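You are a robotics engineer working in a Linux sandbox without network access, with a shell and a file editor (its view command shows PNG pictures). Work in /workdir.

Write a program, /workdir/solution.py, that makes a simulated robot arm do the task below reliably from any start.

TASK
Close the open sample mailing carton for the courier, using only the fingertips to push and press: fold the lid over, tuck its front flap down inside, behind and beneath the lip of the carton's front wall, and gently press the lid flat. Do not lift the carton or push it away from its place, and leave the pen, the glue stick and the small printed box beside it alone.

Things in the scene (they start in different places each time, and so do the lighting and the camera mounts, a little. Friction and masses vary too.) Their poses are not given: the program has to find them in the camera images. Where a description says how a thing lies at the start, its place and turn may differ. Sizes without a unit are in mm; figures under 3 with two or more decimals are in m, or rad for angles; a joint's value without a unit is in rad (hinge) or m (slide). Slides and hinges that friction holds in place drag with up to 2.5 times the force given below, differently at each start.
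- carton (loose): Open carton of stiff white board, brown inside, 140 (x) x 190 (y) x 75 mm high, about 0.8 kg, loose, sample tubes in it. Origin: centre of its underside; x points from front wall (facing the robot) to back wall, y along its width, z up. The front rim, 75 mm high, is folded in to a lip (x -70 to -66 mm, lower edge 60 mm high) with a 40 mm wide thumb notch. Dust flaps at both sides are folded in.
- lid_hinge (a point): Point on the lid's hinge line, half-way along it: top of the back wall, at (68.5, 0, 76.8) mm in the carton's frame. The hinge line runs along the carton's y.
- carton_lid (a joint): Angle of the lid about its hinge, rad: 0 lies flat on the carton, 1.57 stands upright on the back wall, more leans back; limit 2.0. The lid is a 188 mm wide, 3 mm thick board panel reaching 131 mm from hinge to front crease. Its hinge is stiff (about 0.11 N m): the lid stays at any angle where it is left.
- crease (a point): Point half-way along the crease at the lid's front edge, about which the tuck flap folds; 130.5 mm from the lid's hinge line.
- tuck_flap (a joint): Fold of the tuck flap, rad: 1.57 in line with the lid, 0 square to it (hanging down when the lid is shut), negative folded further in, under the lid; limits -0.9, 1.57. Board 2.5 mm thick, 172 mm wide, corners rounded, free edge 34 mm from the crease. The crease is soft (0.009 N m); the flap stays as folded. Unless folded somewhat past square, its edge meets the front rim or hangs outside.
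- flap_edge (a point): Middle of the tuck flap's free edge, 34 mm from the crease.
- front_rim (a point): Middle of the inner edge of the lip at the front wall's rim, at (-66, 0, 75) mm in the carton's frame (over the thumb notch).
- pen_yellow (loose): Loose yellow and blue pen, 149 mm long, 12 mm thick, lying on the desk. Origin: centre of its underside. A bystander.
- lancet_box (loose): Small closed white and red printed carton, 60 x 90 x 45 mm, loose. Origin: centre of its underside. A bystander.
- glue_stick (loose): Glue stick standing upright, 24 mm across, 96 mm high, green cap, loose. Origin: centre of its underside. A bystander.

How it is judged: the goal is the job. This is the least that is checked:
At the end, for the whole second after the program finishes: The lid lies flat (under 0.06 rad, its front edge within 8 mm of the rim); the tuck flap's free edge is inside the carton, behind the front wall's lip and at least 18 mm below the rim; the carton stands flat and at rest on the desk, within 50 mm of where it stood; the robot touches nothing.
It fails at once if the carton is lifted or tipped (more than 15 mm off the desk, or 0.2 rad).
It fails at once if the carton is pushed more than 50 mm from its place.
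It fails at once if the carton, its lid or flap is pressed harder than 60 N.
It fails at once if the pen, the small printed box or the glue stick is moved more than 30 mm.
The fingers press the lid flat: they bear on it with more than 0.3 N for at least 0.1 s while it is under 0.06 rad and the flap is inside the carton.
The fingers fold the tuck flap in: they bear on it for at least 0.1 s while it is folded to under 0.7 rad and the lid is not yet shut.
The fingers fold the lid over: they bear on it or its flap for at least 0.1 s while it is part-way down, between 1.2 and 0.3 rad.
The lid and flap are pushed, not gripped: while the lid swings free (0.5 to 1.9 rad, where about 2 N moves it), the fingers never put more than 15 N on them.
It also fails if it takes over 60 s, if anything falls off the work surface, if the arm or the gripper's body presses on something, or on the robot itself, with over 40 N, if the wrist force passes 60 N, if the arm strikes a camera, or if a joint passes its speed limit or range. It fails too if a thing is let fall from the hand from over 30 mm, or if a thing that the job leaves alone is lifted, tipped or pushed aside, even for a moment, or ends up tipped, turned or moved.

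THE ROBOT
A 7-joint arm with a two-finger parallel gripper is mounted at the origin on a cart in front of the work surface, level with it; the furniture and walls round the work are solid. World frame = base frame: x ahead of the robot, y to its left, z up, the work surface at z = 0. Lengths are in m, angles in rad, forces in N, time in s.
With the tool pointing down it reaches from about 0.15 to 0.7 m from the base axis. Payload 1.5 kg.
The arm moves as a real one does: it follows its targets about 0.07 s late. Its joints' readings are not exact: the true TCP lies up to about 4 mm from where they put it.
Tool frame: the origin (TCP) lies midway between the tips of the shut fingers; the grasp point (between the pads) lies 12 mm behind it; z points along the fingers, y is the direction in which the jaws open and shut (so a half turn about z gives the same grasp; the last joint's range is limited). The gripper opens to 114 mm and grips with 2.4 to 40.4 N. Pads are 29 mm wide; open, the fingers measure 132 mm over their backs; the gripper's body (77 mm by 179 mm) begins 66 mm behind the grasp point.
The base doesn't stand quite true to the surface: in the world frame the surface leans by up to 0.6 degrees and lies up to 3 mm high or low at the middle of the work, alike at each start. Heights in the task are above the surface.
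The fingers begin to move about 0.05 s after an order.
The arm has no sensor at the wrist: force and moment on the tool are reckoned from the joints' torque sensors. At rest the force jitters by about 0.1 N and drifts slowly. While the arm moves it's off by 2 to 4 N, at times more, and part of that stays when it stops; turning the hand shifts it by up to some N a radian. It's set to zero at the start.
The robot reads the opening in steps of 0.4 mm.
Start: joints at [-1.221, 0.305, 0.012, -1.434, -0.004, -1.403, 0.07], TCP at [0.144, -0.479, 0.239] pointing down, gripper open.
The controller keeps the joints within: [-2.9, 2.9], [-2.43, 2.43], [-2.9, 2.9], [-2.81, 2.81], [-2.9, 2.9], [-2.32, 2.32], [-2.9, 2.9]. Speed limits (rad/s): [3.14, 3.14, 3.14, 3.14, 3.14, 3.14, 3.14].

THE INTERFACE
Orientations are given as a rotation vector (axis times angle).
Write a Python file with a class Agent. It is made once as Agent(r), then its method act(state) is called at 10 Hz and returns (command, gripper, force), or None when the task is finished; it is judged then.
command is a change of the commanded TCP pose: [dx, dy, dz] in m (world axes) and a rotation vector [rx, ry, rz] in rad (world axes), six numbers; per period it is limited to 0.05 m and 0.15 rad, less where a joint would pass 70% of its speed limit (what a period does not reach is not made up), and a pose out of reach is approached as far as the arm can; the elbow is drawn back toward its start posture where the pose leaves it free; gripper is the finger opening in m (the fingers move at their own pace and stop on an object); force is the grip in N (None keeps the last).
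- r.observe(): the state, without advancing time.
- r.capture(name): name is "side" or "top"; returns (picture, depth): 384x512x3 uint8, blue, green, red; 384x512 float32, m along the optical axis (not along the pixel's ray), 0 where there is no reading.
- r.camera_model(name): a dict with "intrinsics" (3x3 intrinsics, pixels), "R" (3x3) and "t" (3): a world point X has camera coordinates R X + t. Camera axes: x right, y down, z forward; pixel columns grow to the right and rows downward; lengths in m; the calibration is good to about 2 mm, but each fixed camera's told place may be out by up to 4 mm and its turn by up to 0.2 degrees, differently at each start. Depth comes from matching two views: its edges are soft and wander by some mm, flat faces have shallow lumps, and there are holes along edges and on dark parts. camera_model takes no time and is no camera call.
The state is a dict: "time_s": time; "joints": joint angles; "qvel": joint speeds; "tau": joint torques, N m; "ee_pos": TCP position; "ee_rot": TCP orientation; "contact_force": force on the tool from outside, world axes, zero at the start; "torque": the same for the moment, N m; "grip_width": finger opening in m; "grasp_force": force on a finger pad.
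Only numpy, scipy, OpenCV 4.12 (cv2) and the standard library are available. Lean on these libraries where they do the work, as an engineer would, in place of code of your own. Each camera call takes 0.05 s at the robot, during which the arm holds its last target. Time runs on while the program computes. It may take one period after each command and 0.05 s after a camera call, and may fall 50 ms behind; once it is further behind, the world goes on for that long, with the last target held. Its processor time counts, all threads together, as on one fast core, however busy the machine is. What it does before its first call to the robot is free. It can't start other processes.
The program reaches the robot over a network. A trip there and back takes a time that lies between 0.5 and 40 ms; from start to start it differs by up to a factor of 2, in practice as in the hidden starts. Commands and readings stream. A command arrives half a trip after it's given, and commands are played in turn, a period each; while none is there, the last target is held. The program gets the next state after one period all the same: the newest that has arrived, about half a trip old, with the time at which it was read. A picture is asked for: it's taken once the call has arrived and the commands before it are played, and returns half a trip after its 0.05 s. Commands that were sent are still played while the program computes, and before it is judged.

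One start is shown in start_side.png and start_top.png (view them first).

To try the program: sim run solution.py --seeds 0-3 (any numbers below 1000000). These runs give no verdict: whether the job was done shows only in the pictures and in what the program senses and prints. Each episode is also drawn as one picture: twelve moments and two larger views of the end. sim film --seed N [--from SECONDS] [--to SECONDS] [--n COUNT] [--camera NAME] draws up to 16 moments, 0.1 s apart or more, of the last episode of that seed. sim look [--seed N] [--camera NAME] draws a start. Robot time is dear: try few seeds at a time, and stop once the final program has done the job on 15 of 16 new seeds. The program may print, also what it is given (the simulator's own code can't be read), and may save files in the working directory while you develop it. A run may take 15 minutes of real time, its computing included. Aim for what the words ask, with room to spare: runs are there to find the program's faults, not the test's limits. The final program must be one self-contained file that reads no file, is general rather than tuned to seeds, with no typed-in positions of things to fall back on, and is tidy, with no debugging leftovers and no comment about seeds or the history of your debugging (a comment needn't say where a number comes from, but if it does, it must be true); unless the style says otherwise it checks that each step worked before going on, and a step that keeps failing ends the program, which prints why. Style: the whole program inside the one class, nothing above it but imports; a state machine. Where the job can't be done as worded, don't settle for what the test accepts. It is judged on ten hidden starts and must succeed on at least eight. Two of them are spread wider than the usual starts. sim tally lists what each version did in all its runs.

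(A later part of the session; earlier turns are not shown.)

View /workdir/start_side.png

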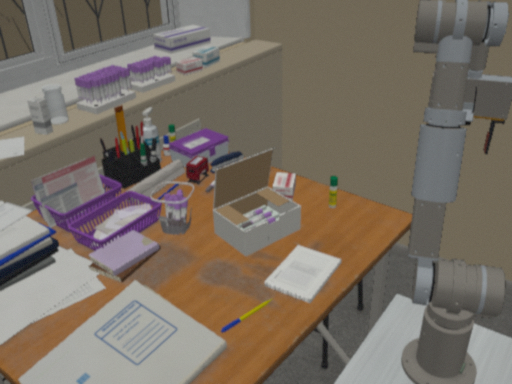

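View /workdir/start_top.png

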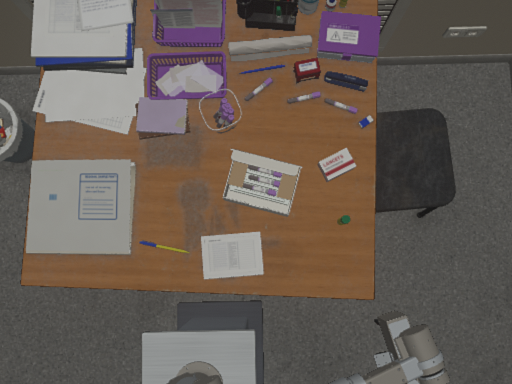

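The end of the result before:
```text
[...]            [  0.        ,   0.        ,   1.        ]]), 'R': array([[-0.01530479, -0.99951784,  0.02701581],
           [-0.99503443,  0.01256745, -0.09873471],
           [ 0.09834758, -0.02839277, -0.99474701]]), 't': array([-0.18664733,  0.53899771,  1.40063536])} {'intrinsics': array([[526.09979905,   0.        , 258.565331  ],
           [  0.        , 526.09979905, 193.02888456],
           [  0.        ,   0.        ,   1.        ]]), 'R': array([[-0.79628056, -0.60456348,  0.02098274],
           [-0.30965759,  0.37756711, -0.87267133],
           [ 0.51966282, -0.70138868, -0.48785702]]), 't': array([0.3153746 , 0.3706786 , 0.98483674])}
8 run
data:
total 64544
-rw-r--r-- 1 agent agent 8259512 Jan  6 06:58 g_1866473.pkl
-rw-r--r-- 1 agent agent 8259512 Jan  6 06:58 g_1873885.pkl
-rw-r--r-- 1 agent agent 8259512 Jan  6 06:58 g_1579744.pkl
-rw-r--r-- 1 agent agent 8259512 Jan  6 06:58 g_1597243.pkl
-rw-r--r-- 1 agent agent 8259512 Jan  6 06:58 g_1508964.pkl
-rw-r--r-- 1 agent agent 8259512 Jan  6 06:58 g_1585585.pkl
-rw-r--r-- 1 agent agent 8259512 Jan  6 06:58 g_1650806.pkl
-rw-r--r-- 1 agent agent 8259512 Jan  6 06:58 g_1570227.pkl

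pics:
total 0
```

```bash
cd /workdir; i=0; for k in 1570227 1650806 1508964 1585585 1579744 1597243 1873885 1866473; do mv data/g_$k.pkl data/s$i.pkl; i=$((i+1)); done
cat > v.py <<'E'
import numpy as np,pickle,cv2
rows=[]
for i in range(8):
    d=pickle.load(open(f'data/s{i}.pkl','rb'))
    r=[]
    for n in ('top','side'):
        im,z=d[n][0];m=d[n+'_m'];K=m['intrinsics']
        v,u=np.mgrid[:384,:512]
        P=(np.stack([(u-K[0,2])/K[0,0]*z,(v-K[1,2])/K[1,1]*z,z],-1)-m['t'])@m['R']
        h=cv2.applyColorMap(np.clip(P[...,2]/0.25*255,0,255).astype('u1'),cv2.COLORMAP_TURBO);h[z==0]=0
        sl=np.s_[110:270,180:340] if n=='top' else np.s_[120:280,175:335]
        r+= [cv2.resize(a[sl],None,fx=2.5,fy=2.5,interpolation=cv2.INTER_CUBIC if a is im else 0) for a in (im,h)]
    rows.append(np.hstack(r))
cv2.imwrite('pics/a.png',np.vstack(rows[:4]));cv2.imwrite('pics/b.png',np.vstack(rows[4:]))
E
python3 v.py
```

View /workdir/pics/a.png

View /workdir/pics/b.png

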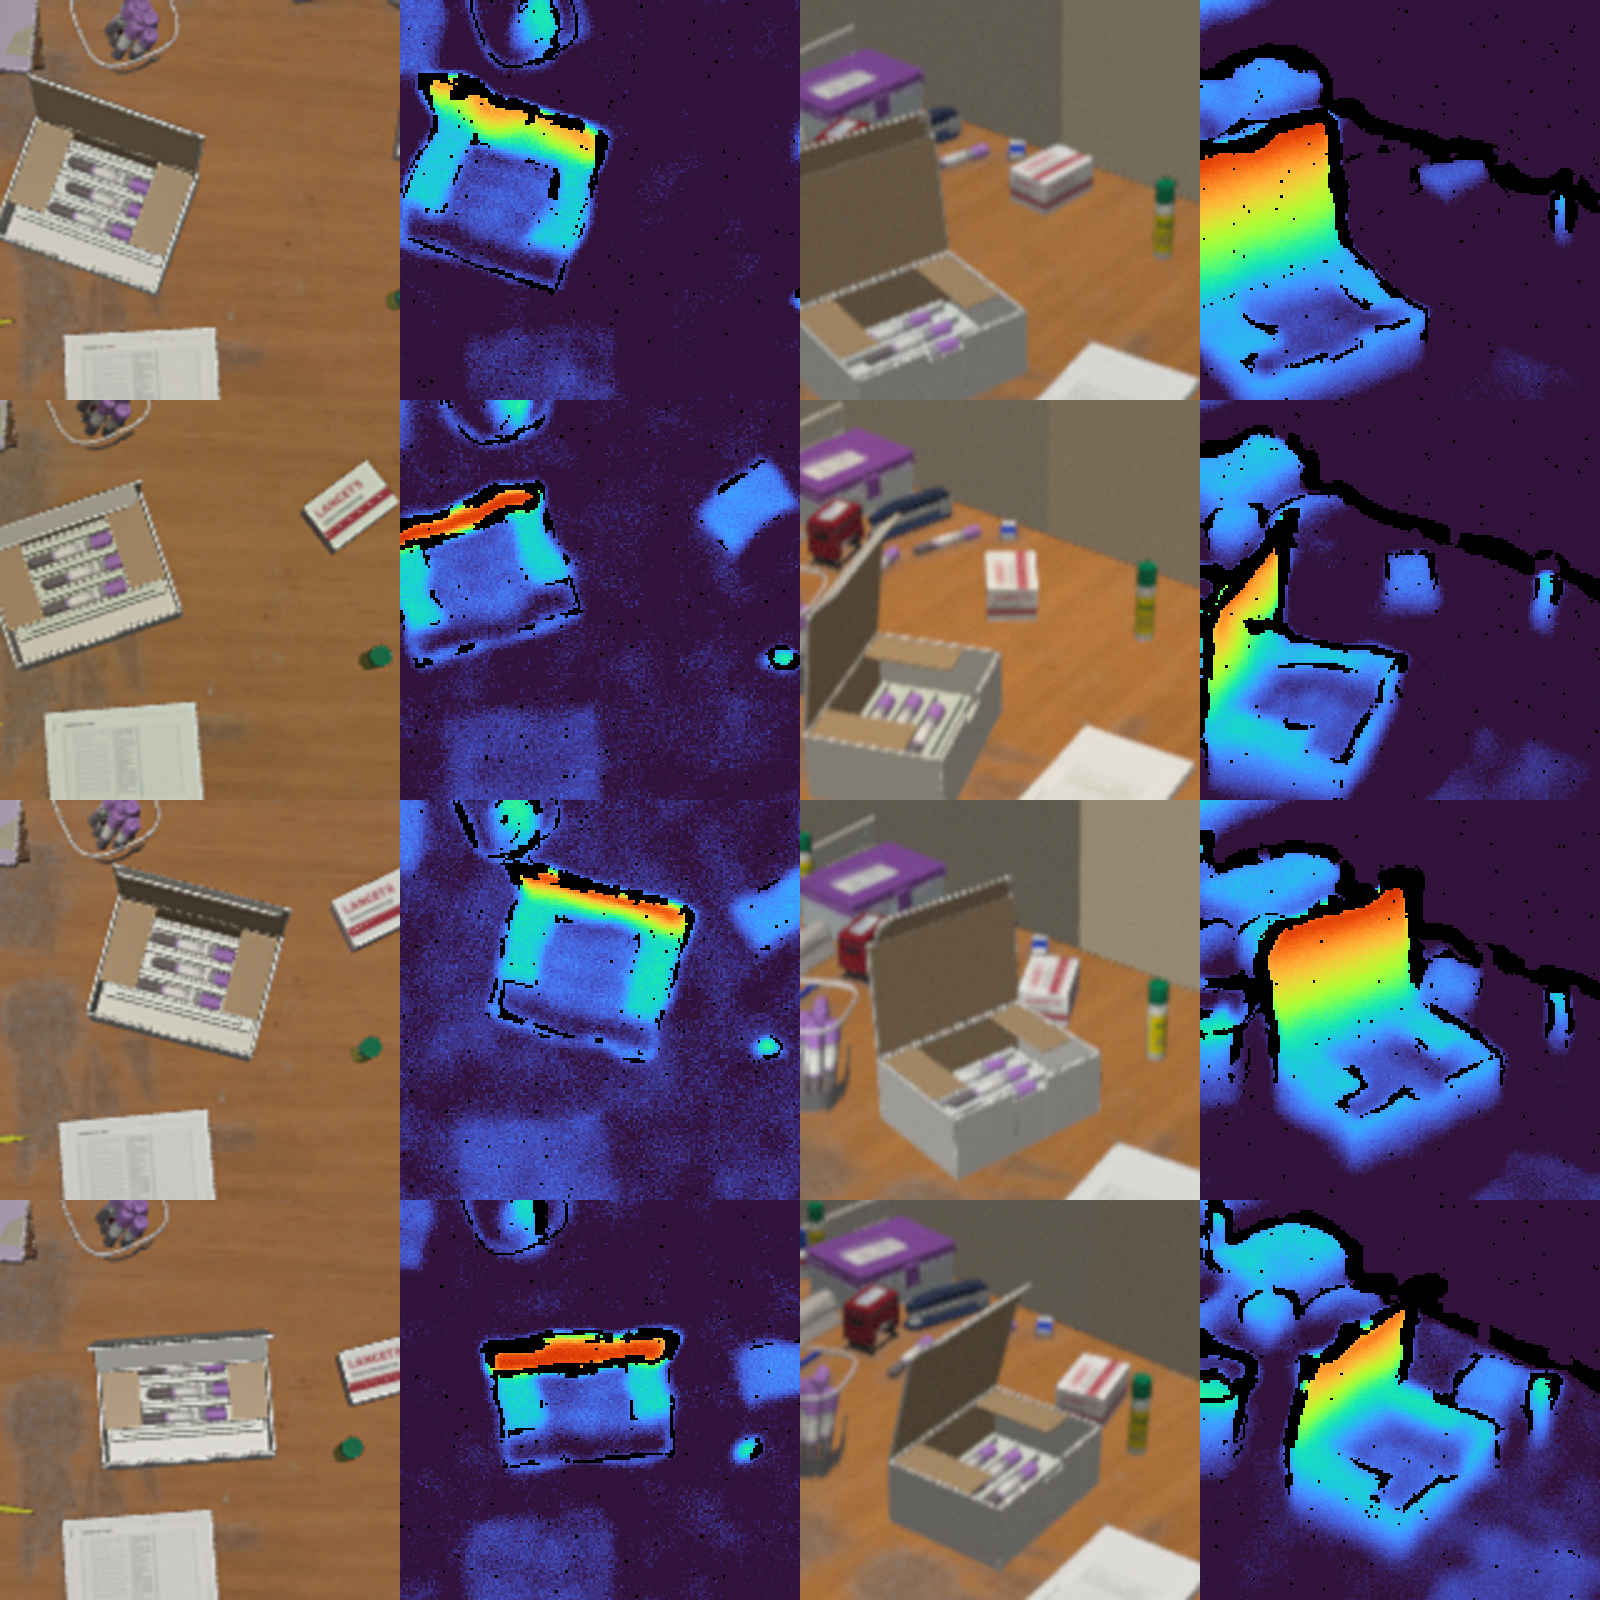

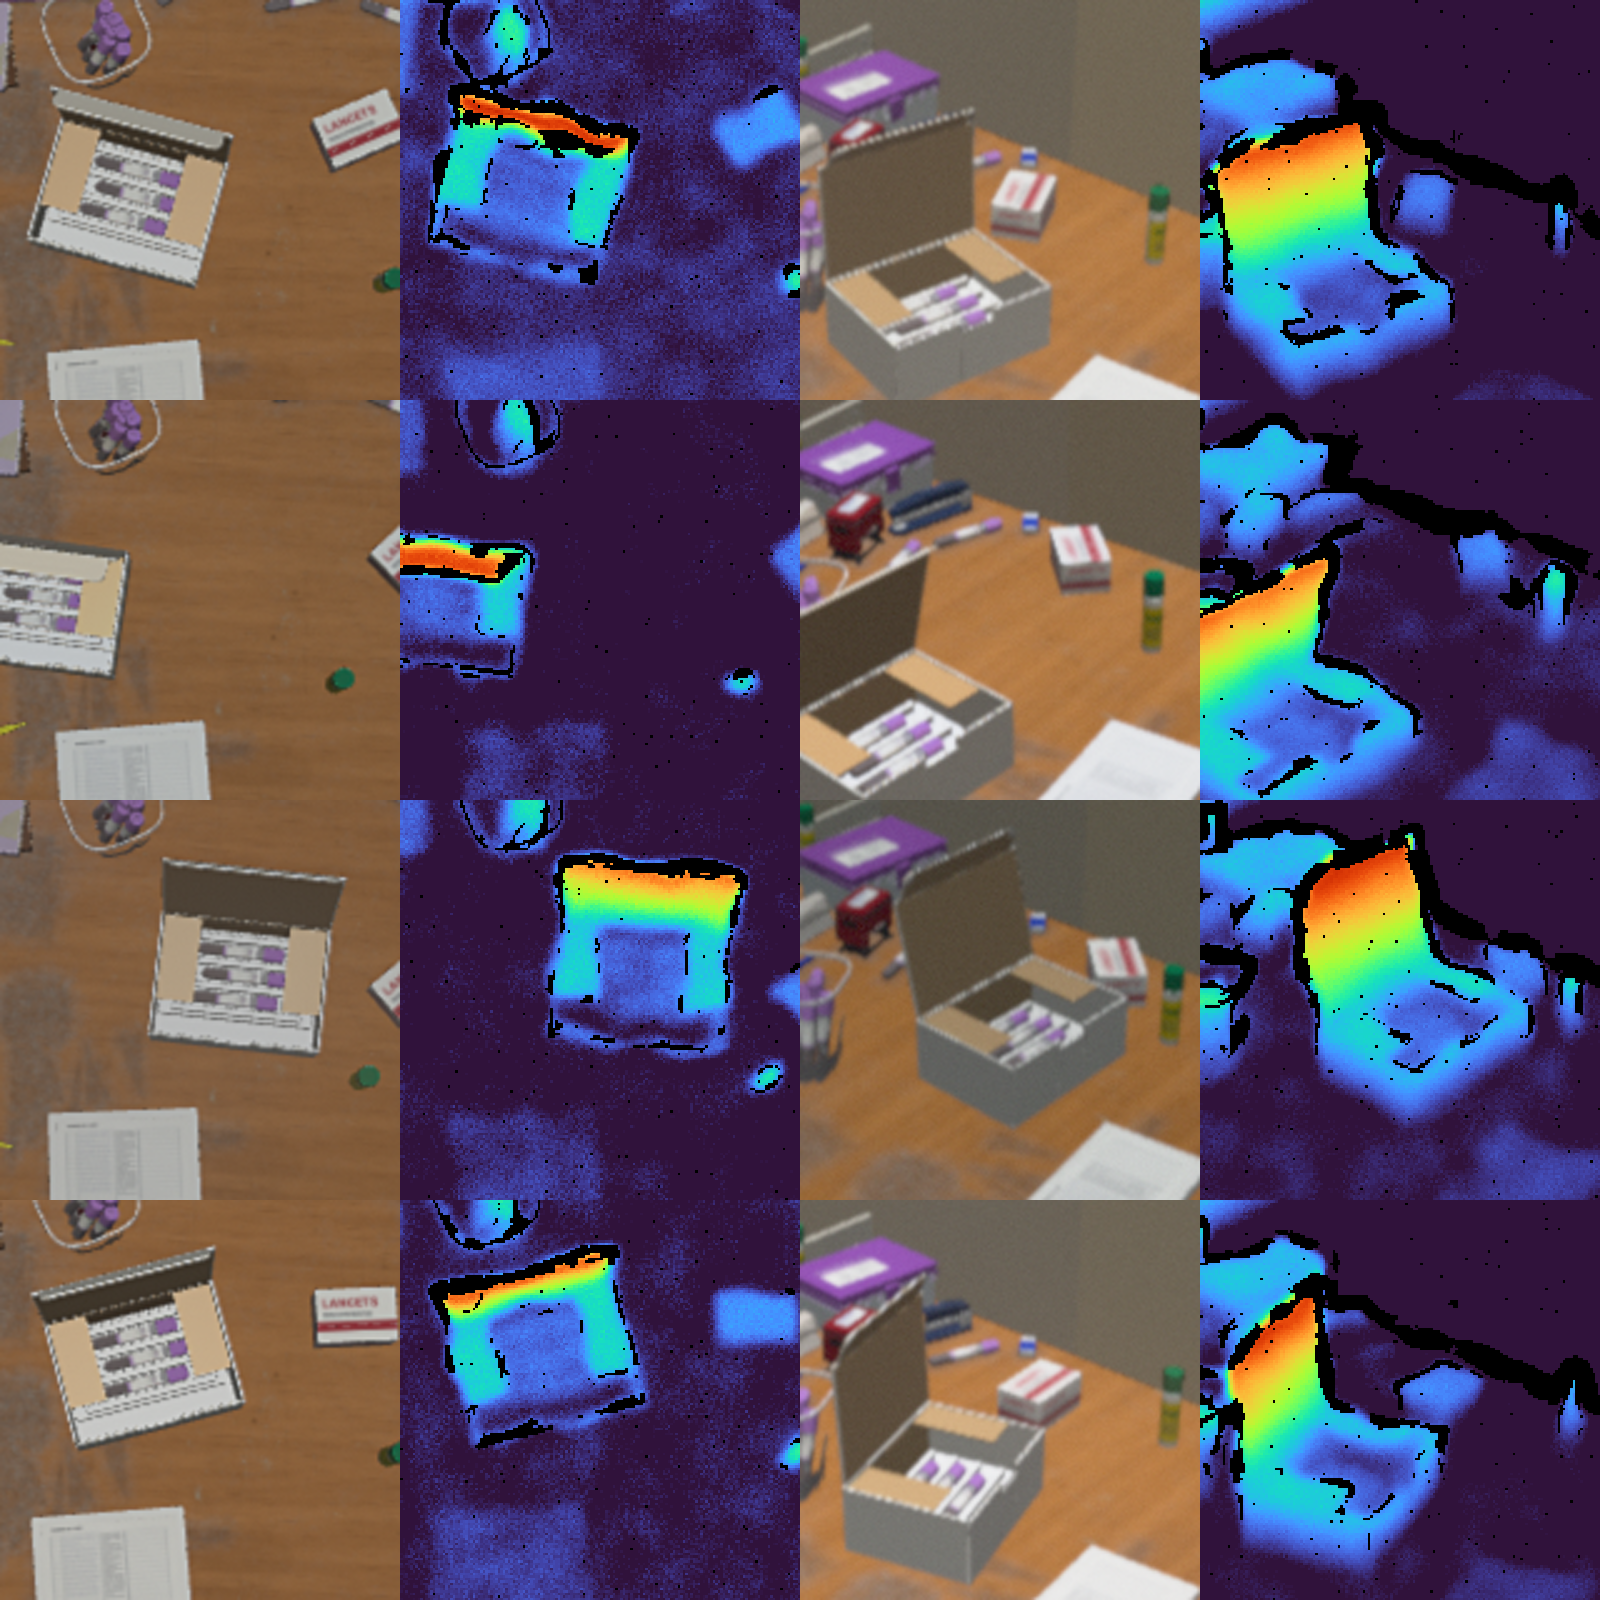

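```bash
cd /workdir; cat > fit0.py <<'E'
import numpy as np,pickle,cv2
from scipy.optimize import least_squares
from scipy import ndimage as ni
def cloud(z,m):
    K=m['intrinsics'];v,u=np.mgrid[:384,:512]
    return (np.stack([(u-K[0,2])/K[0,0]*z,(v-K[1,2])/K[1,1]*z,z],-1)-m['t'])@m['R']
if __name__=='__main__':
  ims=[]
  for i in range(8):
    d=pickle.load(open(f'data/s{i}.pkl','rb'))
    P={n:cloud(d[n][0][1],d[n+'_m'])[d[n][0][1]>0] for n in('top','side')}
    print([np.round(-d[n+'_m']['R'].T@d[n+'_m']['t'],3) for n in P], [np.std((d[n][0][1]-d[n][1][1])[200:280,150:200]) for n in P])
    A=np.vstack(list(P.values()))
    im=np.zeros((450,400,3),'u1')
    A=A[np.argsort(A[:,2])]; A=A[(A[:,2]>-0.02)&(A[:,2]<0.4)]
    r=((1.1-A[:,0])/0.002).astype(int);c=((0.3-A[:,1])/0.002).astype(int);ok=(r>=0)&(r<450)&(c>=0)&(c<400)
    im[r[ok],c[ok]]=cv2.applyColorMap(np.clip(A[ok,2]/0.25*255,0,255).astype('u1')[:,None],cv2.COLORMAP_TURBO)[:,0]
    for x in (0.3,0.5,0.7): cv2.circle(im,(150,550),int(x/0.002),(255,255,255))
    ims.append(im)
  cv2.imwrite('pics/a.png',np.vstack([np.hstack(ims[:4]),np.hstack(ims[4:])]))
E
python3 fit0.py; sim look --seed 2 --camera foo; sim look --seed 2
```

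View /workdir/pics/a.png

```text
[array([ 0.392, -0.153,  1.459]), array([-0.148,  0.762,  0.805])] [np.float32(0.18337543), np.float32(0.3796549)]
[array([ 0.395, -0.165,  1.456]), array([-0.13 ,  0.767,  0.828])] [np.float32(0.17110066), np.float32(0.38029715)]
[array([ 0.379, -0.171,  1.483]), array([-0.126,  0.761,  0.823])] [np.float32(0.12543629), np.float32(0.3874798)]
[array([ 0.395, -0.172,  1.478]), array([-0.148,  0.757,  0.819])] [np.float32(0.123619884), np.float32(0.28205007)]
[array([ 0.396, -0.165,  1.454]), array([-0.14 ,  0.769,  0.829])] [np.float32(0.18018933), np.float32(0.34694582)]
[array([ 0.369, -0.165,  1.485]), array([-0.117,  0.758,  0.812])] [np.float32(0.21880634), np.float32(0.315072)]
[array([ 0.378, -0.184,  1.48 ]), array([-0.144,  0.754,  0.829])] [np.float32(0.13436925), np.float32(0.34283835)]
[array([ 0.396, -0.154,  1.452]), array([-0.146,  0.741,  0.797])] [np.float32(0.118164584), np.float32(0.4301042)]
picture: /workdir/pics/look_2.png
refused: cameras: side, top
```

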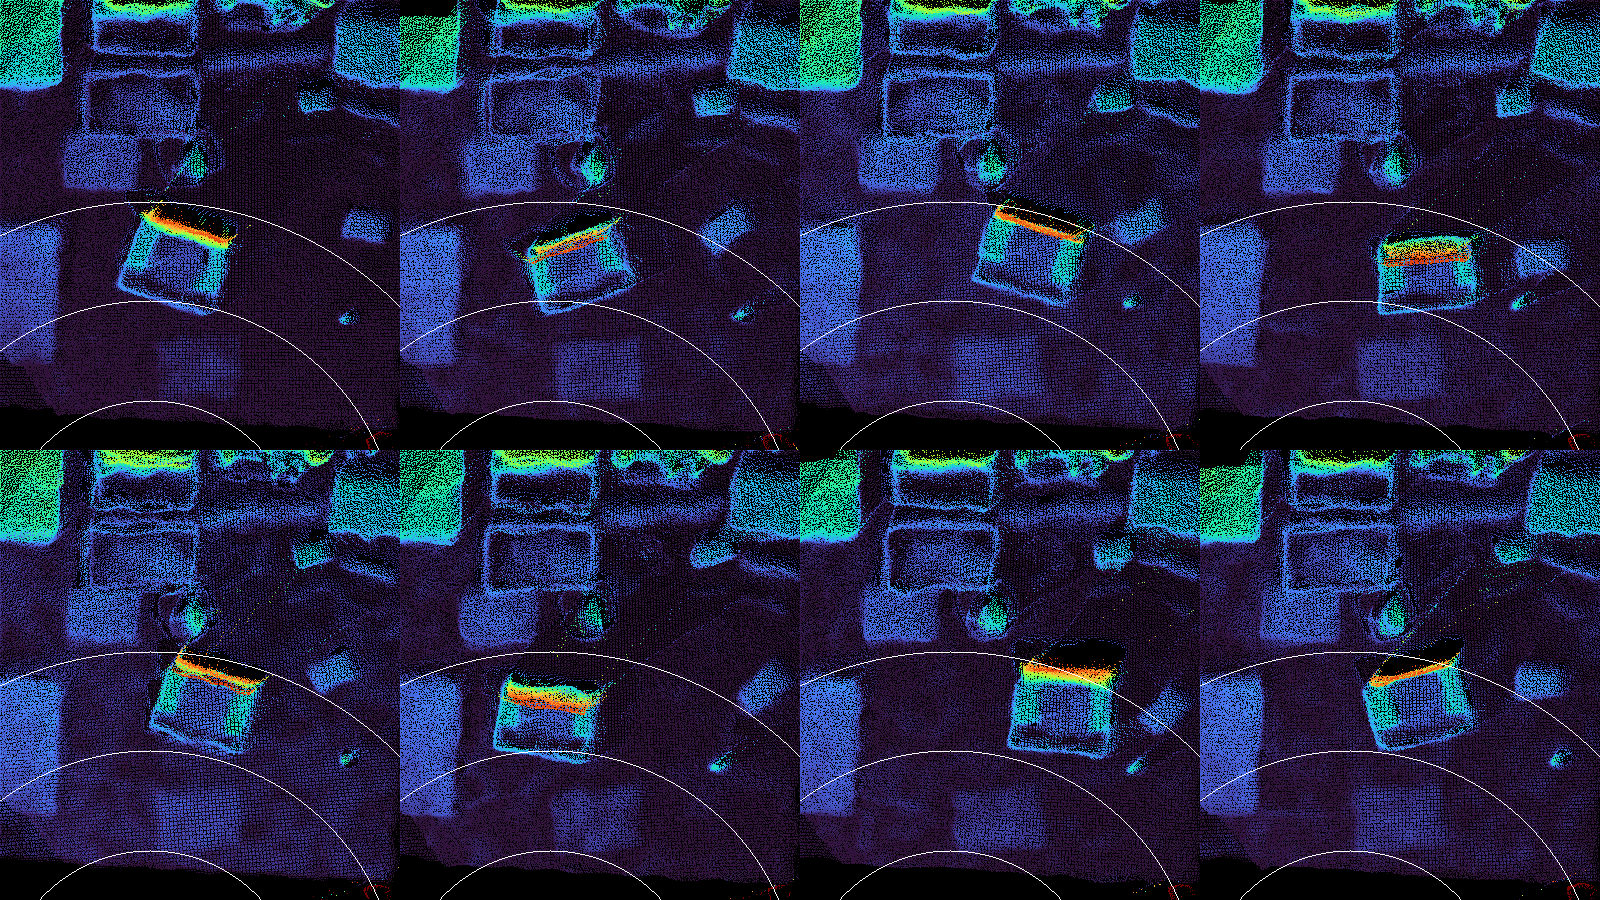

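```bash
cd /workdir; cat > ex1.py <<'E'
import numpy as np, pickle
from scipy.spatial.transform import Rotation as Ro
class Agent:
    def __init__(s,r):
        s.r=r; s.g=None; s.log=[]; s.pics=[]
    def act(s,st):
        s.st=st
        if s.g is None:
            s.p=st['ee_pos'].copy(); s.R=Ro.from_rotvec(st['ee_rot']); s.g=s.run(); s.w=0.0
        s.log.append((st,s.p.copy(),s.R.as_rotvec()))
        try: return next(s.g)
        except StopIteration:
            pickle.dump((s.log,s.pics,{n:s.r.camera_model(n) for n in('top','side')}),open('/workdir/data/ex1.pkl','wb')); return None
    def go(s,p,yaw,tilt,v=0.2):
        R=Ro.from_euler('z',yaw)*Ro.from_euler('y',-tilt)*Ro.from_euler('x',np.pi)
        d=np.array(p)-s.p; w=(R*s.R.inv()).as_rotvec()
        n=int(max(np.linalg.norm(d)/v*10,np.linalg.norm(w)/0.07,2))+1
        f=np.diff((1-np.cos(np.linspace(0,np.pi,n+1)))/2)
        for a in f:
            s.p=s.p+a*d; s.R=Ro.from_rotvec(a*w)*s.R
            yield np.r_[a*d,a*w],s.w,10
        for i in range(4): yield np.zeros(6),s.w,10
        print(np.round(s.p,4),np.round(s.st['ee_pos'],4),np.round(s.st['joints'],2),np.round(s.st['contact_force'],1),np.round((Ro.from_rotvec(s.st['ee_rot'])*s.R.inv()).magnitude(),3))
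    def snap(s):
        s.pics.append((s.st,{n:s.r.capture(n) for n in('top','side')}))
    def run(s):
        yield from s.go([0.3,-0.4,0.3],-0.9,0)
        yield from s.go([0.42,-0.15,0.25],0,0); s.snap()
        yield from s.go([0.45,-0.15,0.15],0,0.7); s.snap()
        s.w=0.08
        yield from s.go([0.45,-0.15,0.17],0,1.0); s.snap()
        yield from s.go([0.42,-0.15,0.28],0.8,0); s.snap()
        yield from s.go([0.6,-0.15,0.28],0,0); s.snap()
        yield from s.go([0.68,-0.15,0.27],0,0,0.1)
        yield from s.go([0.72,-0.15,0.27],0,0.3,0.1)
        yield from s.go([0.74,-0.15,0.27],0,0.5,0.1)
        yield from s.go([0.74,-0.15,0.27],0,0.,0.1)
E
sim run ex1.py --seeds 3; ls pics
```

```text
seed 3: ran (15.51 s)
  peaks (forces smoothed over 0.04 s; joint_speed as a share of its limit): {'wrist_N': 2.9, 'joint_speed': 0.76}
  printed:
    [ 0.3 -0.4  0.3] [ 0.2963 -0.4028  0.3022] [-0.97  0.27  0.14 -1.3  -0.04 -1.57  0.07] [ 1.1 -0.  -0.6] 0.009
    [ 0.42 -0.15  0.25] [ 0.4151 -0.1536  0.2508] [-0.49  0.14  0.25 -1.61 -0.04 -1.4  -0.23] [-2.6 -0.8 -2.2] 0.01
    [ 0.45 -0.15  0.15] [ 0.4482 -0.1521  0.1527] [-0.46  0.01 -0.02 -2.21  0.84 -0.41 -1.18] [-3.1  1.6 -0.7] 0.007
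    [ 0.45 -0.15  0.17] [ 0.4463 -0.1491  0.1647] [-0.55  0.02 -0.12 -2.33  1.58 -0.53 -2.03] [-0.8 -1.1 -3.4] 0.071
    [ 0.42 -0.15  0.28] [ 0.4163 -0.1475  0.2748] [-0.32  0.17  0.12 -1.51 -0.07 -1.5  -1.  ] [-3.5 -1.9 -3.5] 0.069
    [ 0.6  -0.15  0.28] [ 0.5969 -0.1476  0.2747] [-0.23  0.64  0.1  -0.82 -0.06 -1.76 -0.15] [-3.2 -0.7 -0.7] 0.07
    [ 0.68 -0.15  0.27] [ 0.6768 -0.1489  0.2645] [-0.19  1.    0.24 -0.15 -0.23 -2.07 -0.14] [-3.1 -1.3 -2.8] 0.07
    [ 0.72 -0.15  0.27] [ 0.7164 -0.1478  0.2638] [-0.24  0.71  0.16 -0.75 -0.06 -1.47 -0.13] [-1.9 -0.8 -2.4] 0.073
    [ 0.74 -0.15  0.27] [ 0.7366 -0.1472  0.2654] [-0.26  0.59  0.13 -1.    0.   -1.13 -0.16] [-3.2  0.4 -3.7] 0.07
    [ 0.74 -0.15  0.27] [ 0.7302 -0.1379  0.2594] [-0.27  0.97  0.97 -0.22 -0.88 -1.97 -0.1 ] [-2.4 -0.6 -0.7] 0.071
seed 3 drawn, picture: /workdir/pics/film_9_3.png
1 run
a.png
b.png
film_9_3.png
look_2.png
```

View /workdir/pics/film_9_3.png

```bash
cd /workdir; cat > kin.py <<'E'
import numpy as np,pickle,cv2
from scipy.spatial.transform import Rotation as Ro
from scipy.optimize import least_squares
log,pics,cm=pickle.load(open('data/ex1.pkl','rb'))
Q=np.array([l[0]['joints'] for l in log]);P=np.array([l[0]['ee_pos'] for l in log]);R=Ro.from_rotvec([l[0]['ee_rot'] for l in log])
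import itertools
def fk(q,sg,off):
    Rr=Ro.identity(len(q));p=np.zeros((len(q),3))
    for i in range(7):
        p=p+Rr.apply(off[i]); Rr=Rr*Ro.from_rotvec(np.outer(q[:,i]*sg[i],[0,0,1] if i%2==0 else [0,1,0]))
    return p+Rr.apply(off[7]),Rr
best=[]
for sg in itertools.product([1,-1],repeat=7):
    _,Rr=fk(Q,sg,np.zeros((8,3)));D=Rr.inv()*R; best.append(((D*D[0].inv()).magnitude().max(),sg,D[0].as_rotvec()))
best.sort(key=lambda b:b[0]);print(best[:2]);sg=best[0][1]
def mk(x):
    o=np.zeros((8,3));o[1,2]=x[0];o[3,2]=x[1];o[3,0]=x[4];o[5,2]=x[2];o[5,0]=x[5];o[7,2]=x[3];o[7,0]=x[6];return o
r=least_squares(lambda x:(fk(Q,sg,mk(x))[0]-P).ravel(),np.zeros(7));print(r.x,abs(r.fun).max())
rows=[]
for st,c in pics:
    row=[]
    for n in('top','side'):
        m=cm[n];im=c[n][0];Rt=Ro.from_rotvec(st['ee_rot'])
        pr=lambda X:(lambda u:u[:2]/u[2])(m['intrinsics']@(m['R']@X+m['t']))
        u=pr(st['ee_pos']);x0,y0=int(u[0])-40,int(u[1])-55
        cr=cv2.resize(im[y0:y0+80,x0:x0+80],None,fx=5,fy=5,interpolation=cv2.INTER_CUBIC)
        for a in(-1,1):
          for b in(-1,1):
            w=(pr(st['ee_pos']+Rt.apply([a*.0145,b*(.009+st['grip_width']/2),0]))-[x0,y0]+.5)*5
            cv2.circle(cr,(int(w[0]),int(w[1])),2,(0,0,255),-1)
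        row.append(cr)
    rows.append(np.vstack(row))
cv2.imwrite('pics/a.png',np.hstack(rows))
E
python3 kin.py
```

View /workdir/pics/a.png

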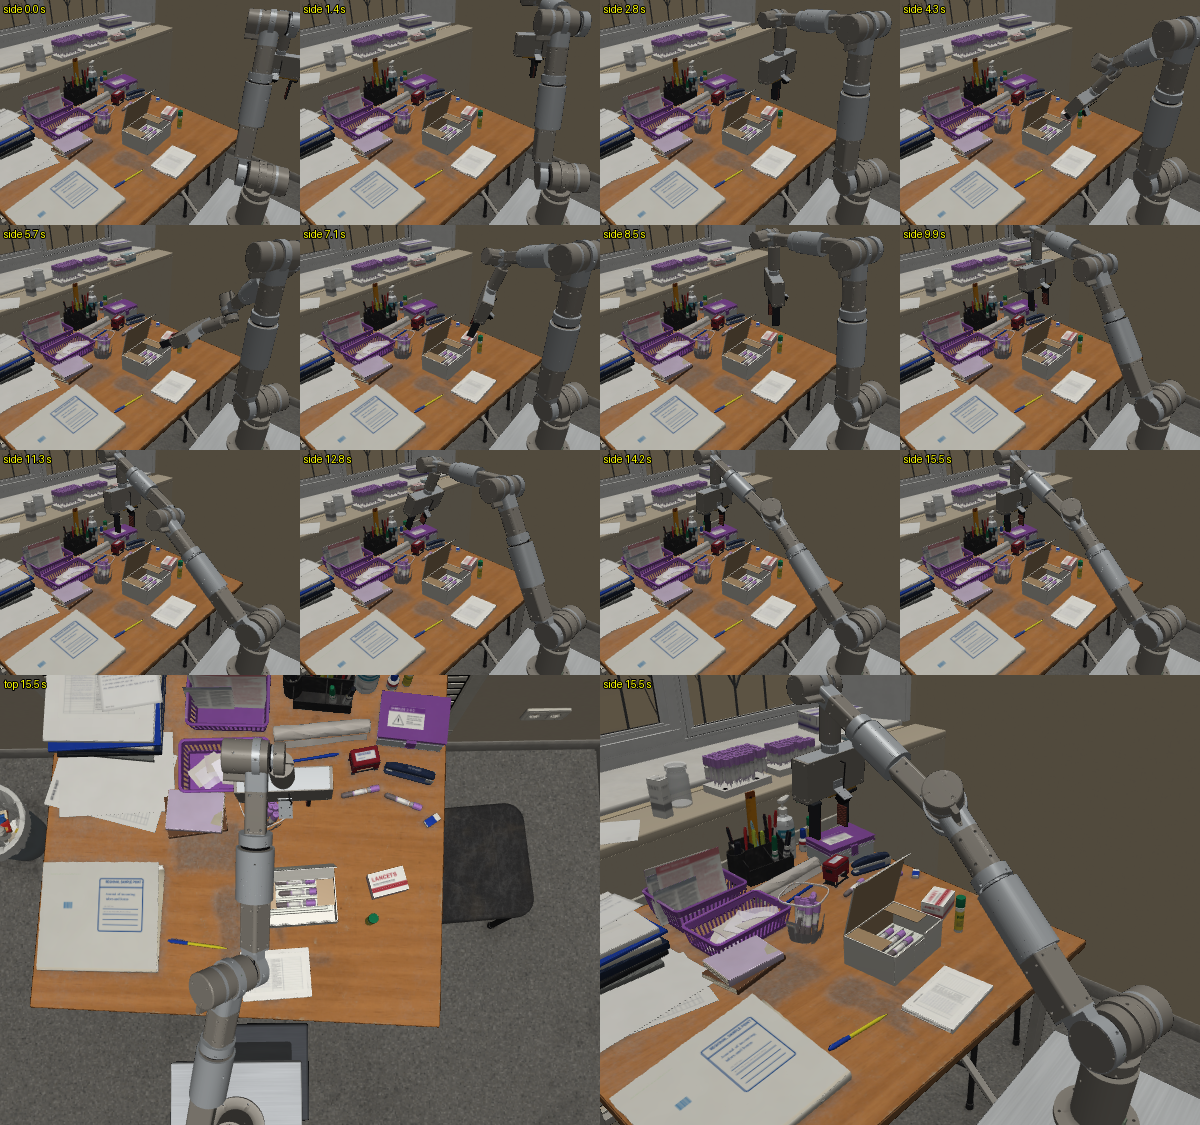

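```text
[(np.float64(1.2926187689370444e-15), (1, 1, 1, -1, 1, -1, 1), array([-2.17991781e-16,  3.37887261e-16,  3.14159265e+00])), (np.float64(1.3173351743958104), (1, -1, -1, 1, -1, -1, -1), array([ 3.07596338,  0.04233381, -0.53642491]))]
[0.14988394 0.48271783 0.38547817 0.30180774 0.00567129 0.00398693
 0.03223224] 0.03554482883074872
```

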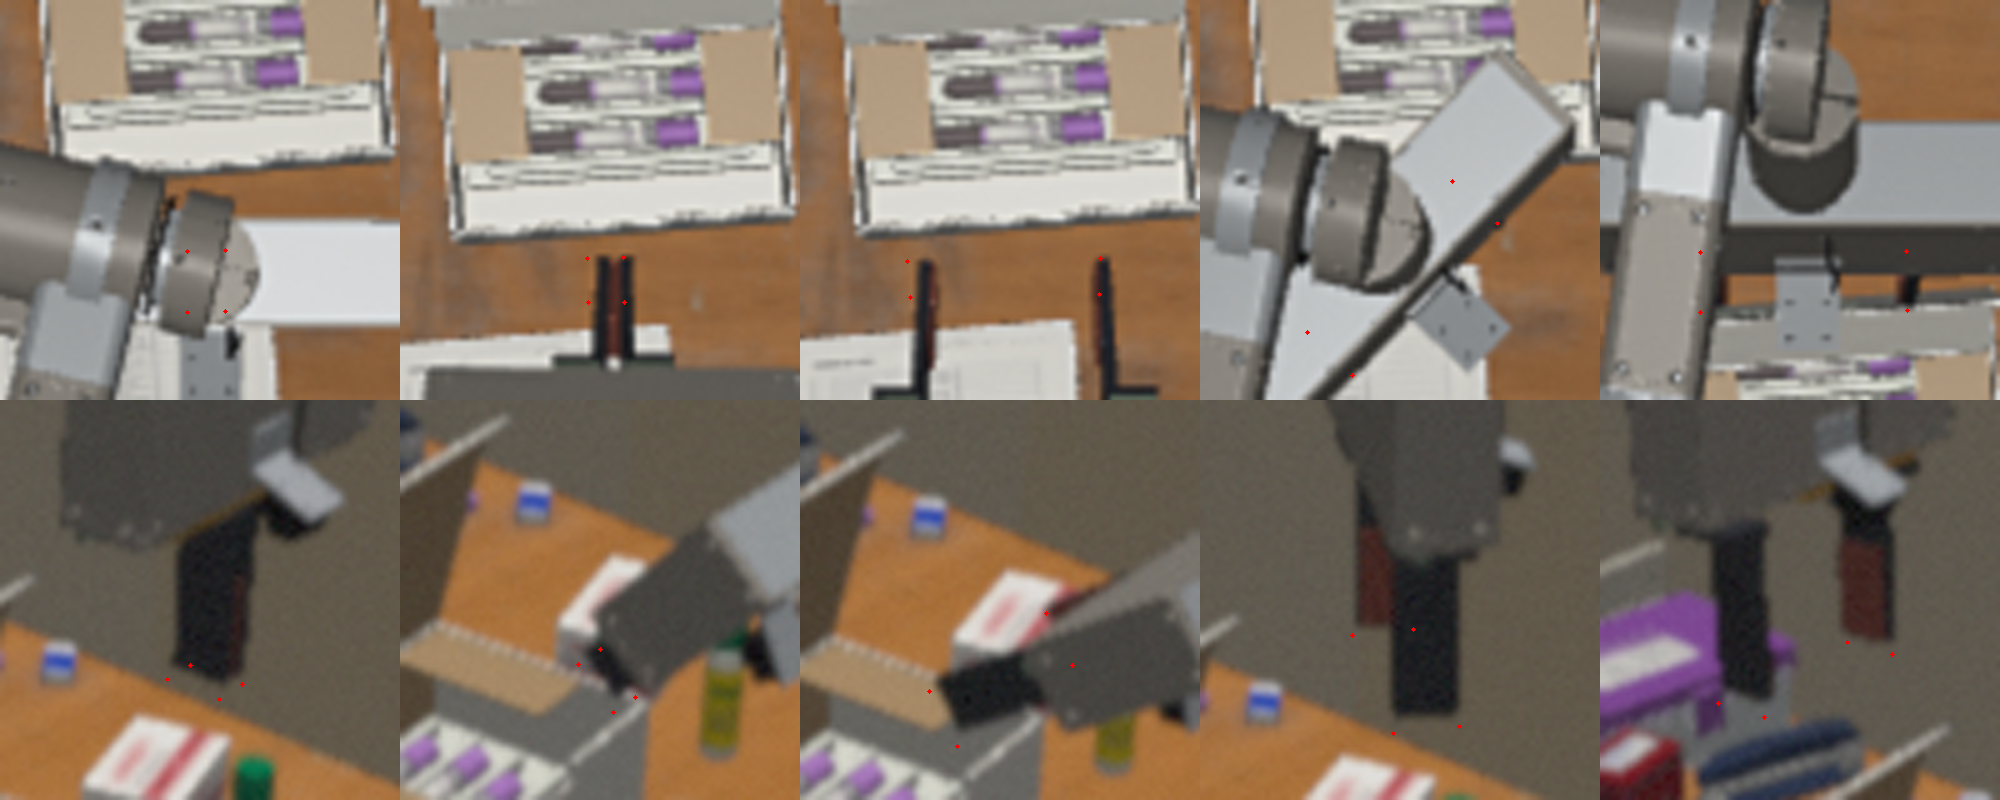

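```bash
cd /workdir; cat > per.py <<'E'
import numpy as np,pickle,cv2,time
from scipy.optimize import least_squares
from scipy.spatial.transform import Rotation as Ro
from scipy import ndimage as ni
from fit0 import cloud
H=np.array([.0685,0,.0768])
def faces(p):
    x,y,z,yaw,th,ph=p
    d=np.array([-np.cos(th),0,np.sin(th)]);f=np.array([-np.sin(th+ph),0,-np.cos(th+ph)]);C=H+.1305*d
    X,Y,Z=np.eye(3)
    F=[(-.07*X+.0375*Z,.095*Y,.0375*Z),(.095*Y+.0375*Z,.07*X,.0375*Z),(-.095*Y+.0375*Z,.07*X,.0375*Z),(.075*Z,.07*X,.095*Y),(H+.0655*d,.094*Y,.0655*d),(C+.017*f,.086*Y,.017*f)]
    F=np.array(F)@Ro.from_euler('z',yaw).as_matrix().T
    F[:,0]+=[x,y,z];return F
def proj(m,X):
    u=(X@m['R'].T+m['t'])@m['intrinsics'].T;return u[...,:2]/u[...,2:]
def cast(F,o,rays):
    n=np.cross(F[:,1],F[:,2]);t=((F[:,0]-o)*n).sum(1)/(rays@n.T)
    for k in(1,2):
        a=F[:,k]/(F[:,k]**2).sum(1,keepdims=True)
        t=np.where(abs(t*(rays@a.T)+((o-F[:,0])*a).sum(1))<=1,t,np.inf)
    return t.min(-1),np.where(np.isfinite(t.min(-1)),t.argmin(-1),-1)
def coarse(P):
    g=.004;P=P[(P[:,0]>.25)&(P[:,0]<.85)&(abs(P[:,1])<.5)&(P[:,2]>-.03)]
    i=((P[:,0]-.25)/g).astype(int);j=((P[:,1]+.5)/g).astype(int)
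    hm=np.full((151,251),-1,'f4');np.maximum.at(hm,(i,j),P[:,2].astype('f4'))
    hm=hm[tuple(ni.distance_transform_edt(hm<-.5,return_distances=False,return_indices=True))].clip(0,.1)
    a,b=np.mgrid[-35:36,-35:36]*g;best=[]
    for yaw in np.arange(-.8,.81,.05):
        x=a*np.cos(yaw)+b*np.sin(yaw);y=abs(-a*np.sin(yaw)+b*np.cos(yaw))
        dust=(x>-.025)&(x<.03)&(y>.055)&(y<.09);tray=(x>-.025)&(x<.03)&(y<.04);gap=(x>-.062)&(x<-.04)&(y<.08)
        ring=(x>-.095)&(x<.06)&(y<.115)&((x<-.078)|(y>.102))
        T=(.075*dust+.03*tray+.01*gap).astype('f4');M=(dust|tray|ring|gap).astype('f4')
        s=cv2.matchTemplate(hm,T,cv2.TM_SQDIFF,mask=M)/M.sum();k=np.unravel_index(s.argmin(),s.shape)
        best.append((s.min()**.5,.25+(k[0]+35.5)*g,-.5+(k[1]+35.5)*g,yaw))
    return min(best)
def view(c,m,p):
    u=proj(m,np.array([p[0],p[1],.11])).astype(int);sl=np.s_[max(u[1]-75,0):u[1]+75,max(u[0]-75,0):u[0]+75]
    o=-m['R'].T@m['t'];rays=(cloud(np.ones((384,512)),m)-o)[sl]
    z=np.ma.median(np.ma.masked_equal([k[1][sl] for k in c],0),0).filled(0)
    return dict(m=m,o=o,rays=rays,z=z,P=o+rays*z[...,None],im=np.mean([k[0] for k in c],0).astype('f4'))
def scan(V,p,k,vals):
    cs=[]
    for v in vals:
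        q=p.copy();q[k]=v;F=faces(q);c=0
        for w in V:
            z=w['z'][::2,::2];r=w['rays'][::2,::2];t,l=cast(F,w['o'],r)
            e=np.where(l>=4,np.minimum(abs(t-z),.02)-.012,0)[z>0];c+=e.sum()
        cs.append(c)
    q=p.copy();q[k]=vals[np.argmin(cs)];return q
def icp(V,p,it=3):
    for _ in range(it):
        F=faces(p);Ps=[];Ls=[];S=[]
        for w in V:
            t,l=cast(F,w['o'],w['rays'])
            ok=(ni.maximum_filter(l,7)==ni.minimum_filter(l,7))&(l>=0)&(l!=3)&(w['z']>0)&(abs(t-w['z'])<.04)
            Ps.append(w['P'][ok]);Ls.append(l[ok]);S.append(np.sign((np.cross(F[:,1],F[:,2])*(w['o']-F[:,0])).sum(1))[l[ok]]*(l[ok]>3)*.0015)
        P=np.vstack(Ps);L=np.concatenate(Ls);S=np.concatenate(S);p0=p.copy()
        def res(q):
            F=faces(q);n=np.cross(F[:,1],F[:,2]);n/=np.linalg.norm(n,axis=1,keepdims=True)
            return np.r_[(((P-F[L,0])*n[L]).sum(1)-S)/.002,(q-p0)/[.005,.005,.0001,.05,.1,.1]]
        p=least_squares(res,p,loss='soft_l1',x_scale=[.01,.01,.01,.1,.1,.3]).x
    return p
def draw(w,p,s=4,col=(0,0,255)):
    m=w['m'];u=proj(m,np.array([p[0],p[1],.11])).astype(int);x0,y0=u-60
    im=cv2.resize(w['im'][y0:y0+120,x0:x0+120].astype('u1'),None,fx=s,fy=s,interpolation=cv2.INTER_CUBIC)
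    for c,a,b in faces(p):
        q=(proj(m,np.array([c+a+b,c+a-b,c-a-b,c-a+b]))-[x0,y0]+.5)*s-.5
        cv2.polylines(im,[np.int32(q*16)],True,col,1,cv2.LINE_AA,4)
    return im
def locate(d):
    z=d['top'][0][1];c=coarse(cloud(z,d['top_m'])[z>0]);p=np.array([c[1],c[2],0,c[3],1.6,1.])
    V=[view(d[n],d[n+'_m'],p) for n in('top','side')]
    zs=[]
    for w in V:
        P=w['P'][w['z']>0];zs.append(np.median(P[abs(P[:,2])<.012,2]))
    p[2]=np.mean(zs)
    p=scan(V,p,4,np.arange(1.1,2.05,.05));p=icp(V,p);p=scan(V,p,5,np.arange(0,1.6,.1))
    return V,p,c,zs
if __name__=='__main__':
    ims=[]
    for i in range(8):
        d=pickle.load(open(f'data/s{i}.pkl','rb'));t=time.time()
        V,p,c,zs=locate(d)
        print(np.round(c,3),np.round(zs,4),np.round(p,3),time.time()-t)
        ims.append(np.hstack([draw(w,p) for w in V]))
    cv2.imwrite('pics/a.png',np.vstack([np.hstack(ims[i:i+2]) for i in range(0,8,2)]))
E
python3 per.py
```

View /workdir/pics/a.png

```text
[ 0.009  0.564 -0.046 -0.3  ] [-0.0042 -0.0058] [ 0.563 -0.05  -0.005 -0.327  1.721  1.1  ] 1.6250636577606201
[ 0.007  0.56  -0.05   0.35 ] [ 0.0006 -0.0047] [ 0.565 -0.062 -0.002  0.297  1.461  0.8  ] 1.6527562141418457
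[ 0.01   0.58  -0.158 -0.3  ] [ 0.0057 -0.0039] [ 5.82e-01 -1.57e-01  1.00e-03 -2.92e-01  1.55e+00  1.40e+00] 1.434046983718872
[ 0.011  0.54  -0.154  0.1  ] [-0.0019  0.0038] [ 0.552 -0.156  0.02   0.059  1.243  1.3  ] 1.3103711605072021
[ 0.01   0.58  -0.098 -0.3  ] [ 0.0063 -0.0061] [ 0.585 -0.114  0.    -0.281  1.606  0.5  ] 1.540736436843872
[ 0.015  0.552  0.01  -0.1  ] [-0.0041  0.0014] [ 0.559  0.008  0.006 -0.15   1.273  1.   ] 1.7007627487182617
[ 0.008  0.572 -0.226 -0.05 ] [-0.0023  0.0012] [ 5.680e-01 -2.220e-01 -1.000e-03 -1.130e-01  1.763e+00  1.200e+00] 1.323531150817871
[ 0.008  0.584 -0.142  0.25 ] [ 0.0016 -0.0006] [ 0.583 -0.137  0.     0.253  1.625  1.2  ] 1.5136046409606934
```

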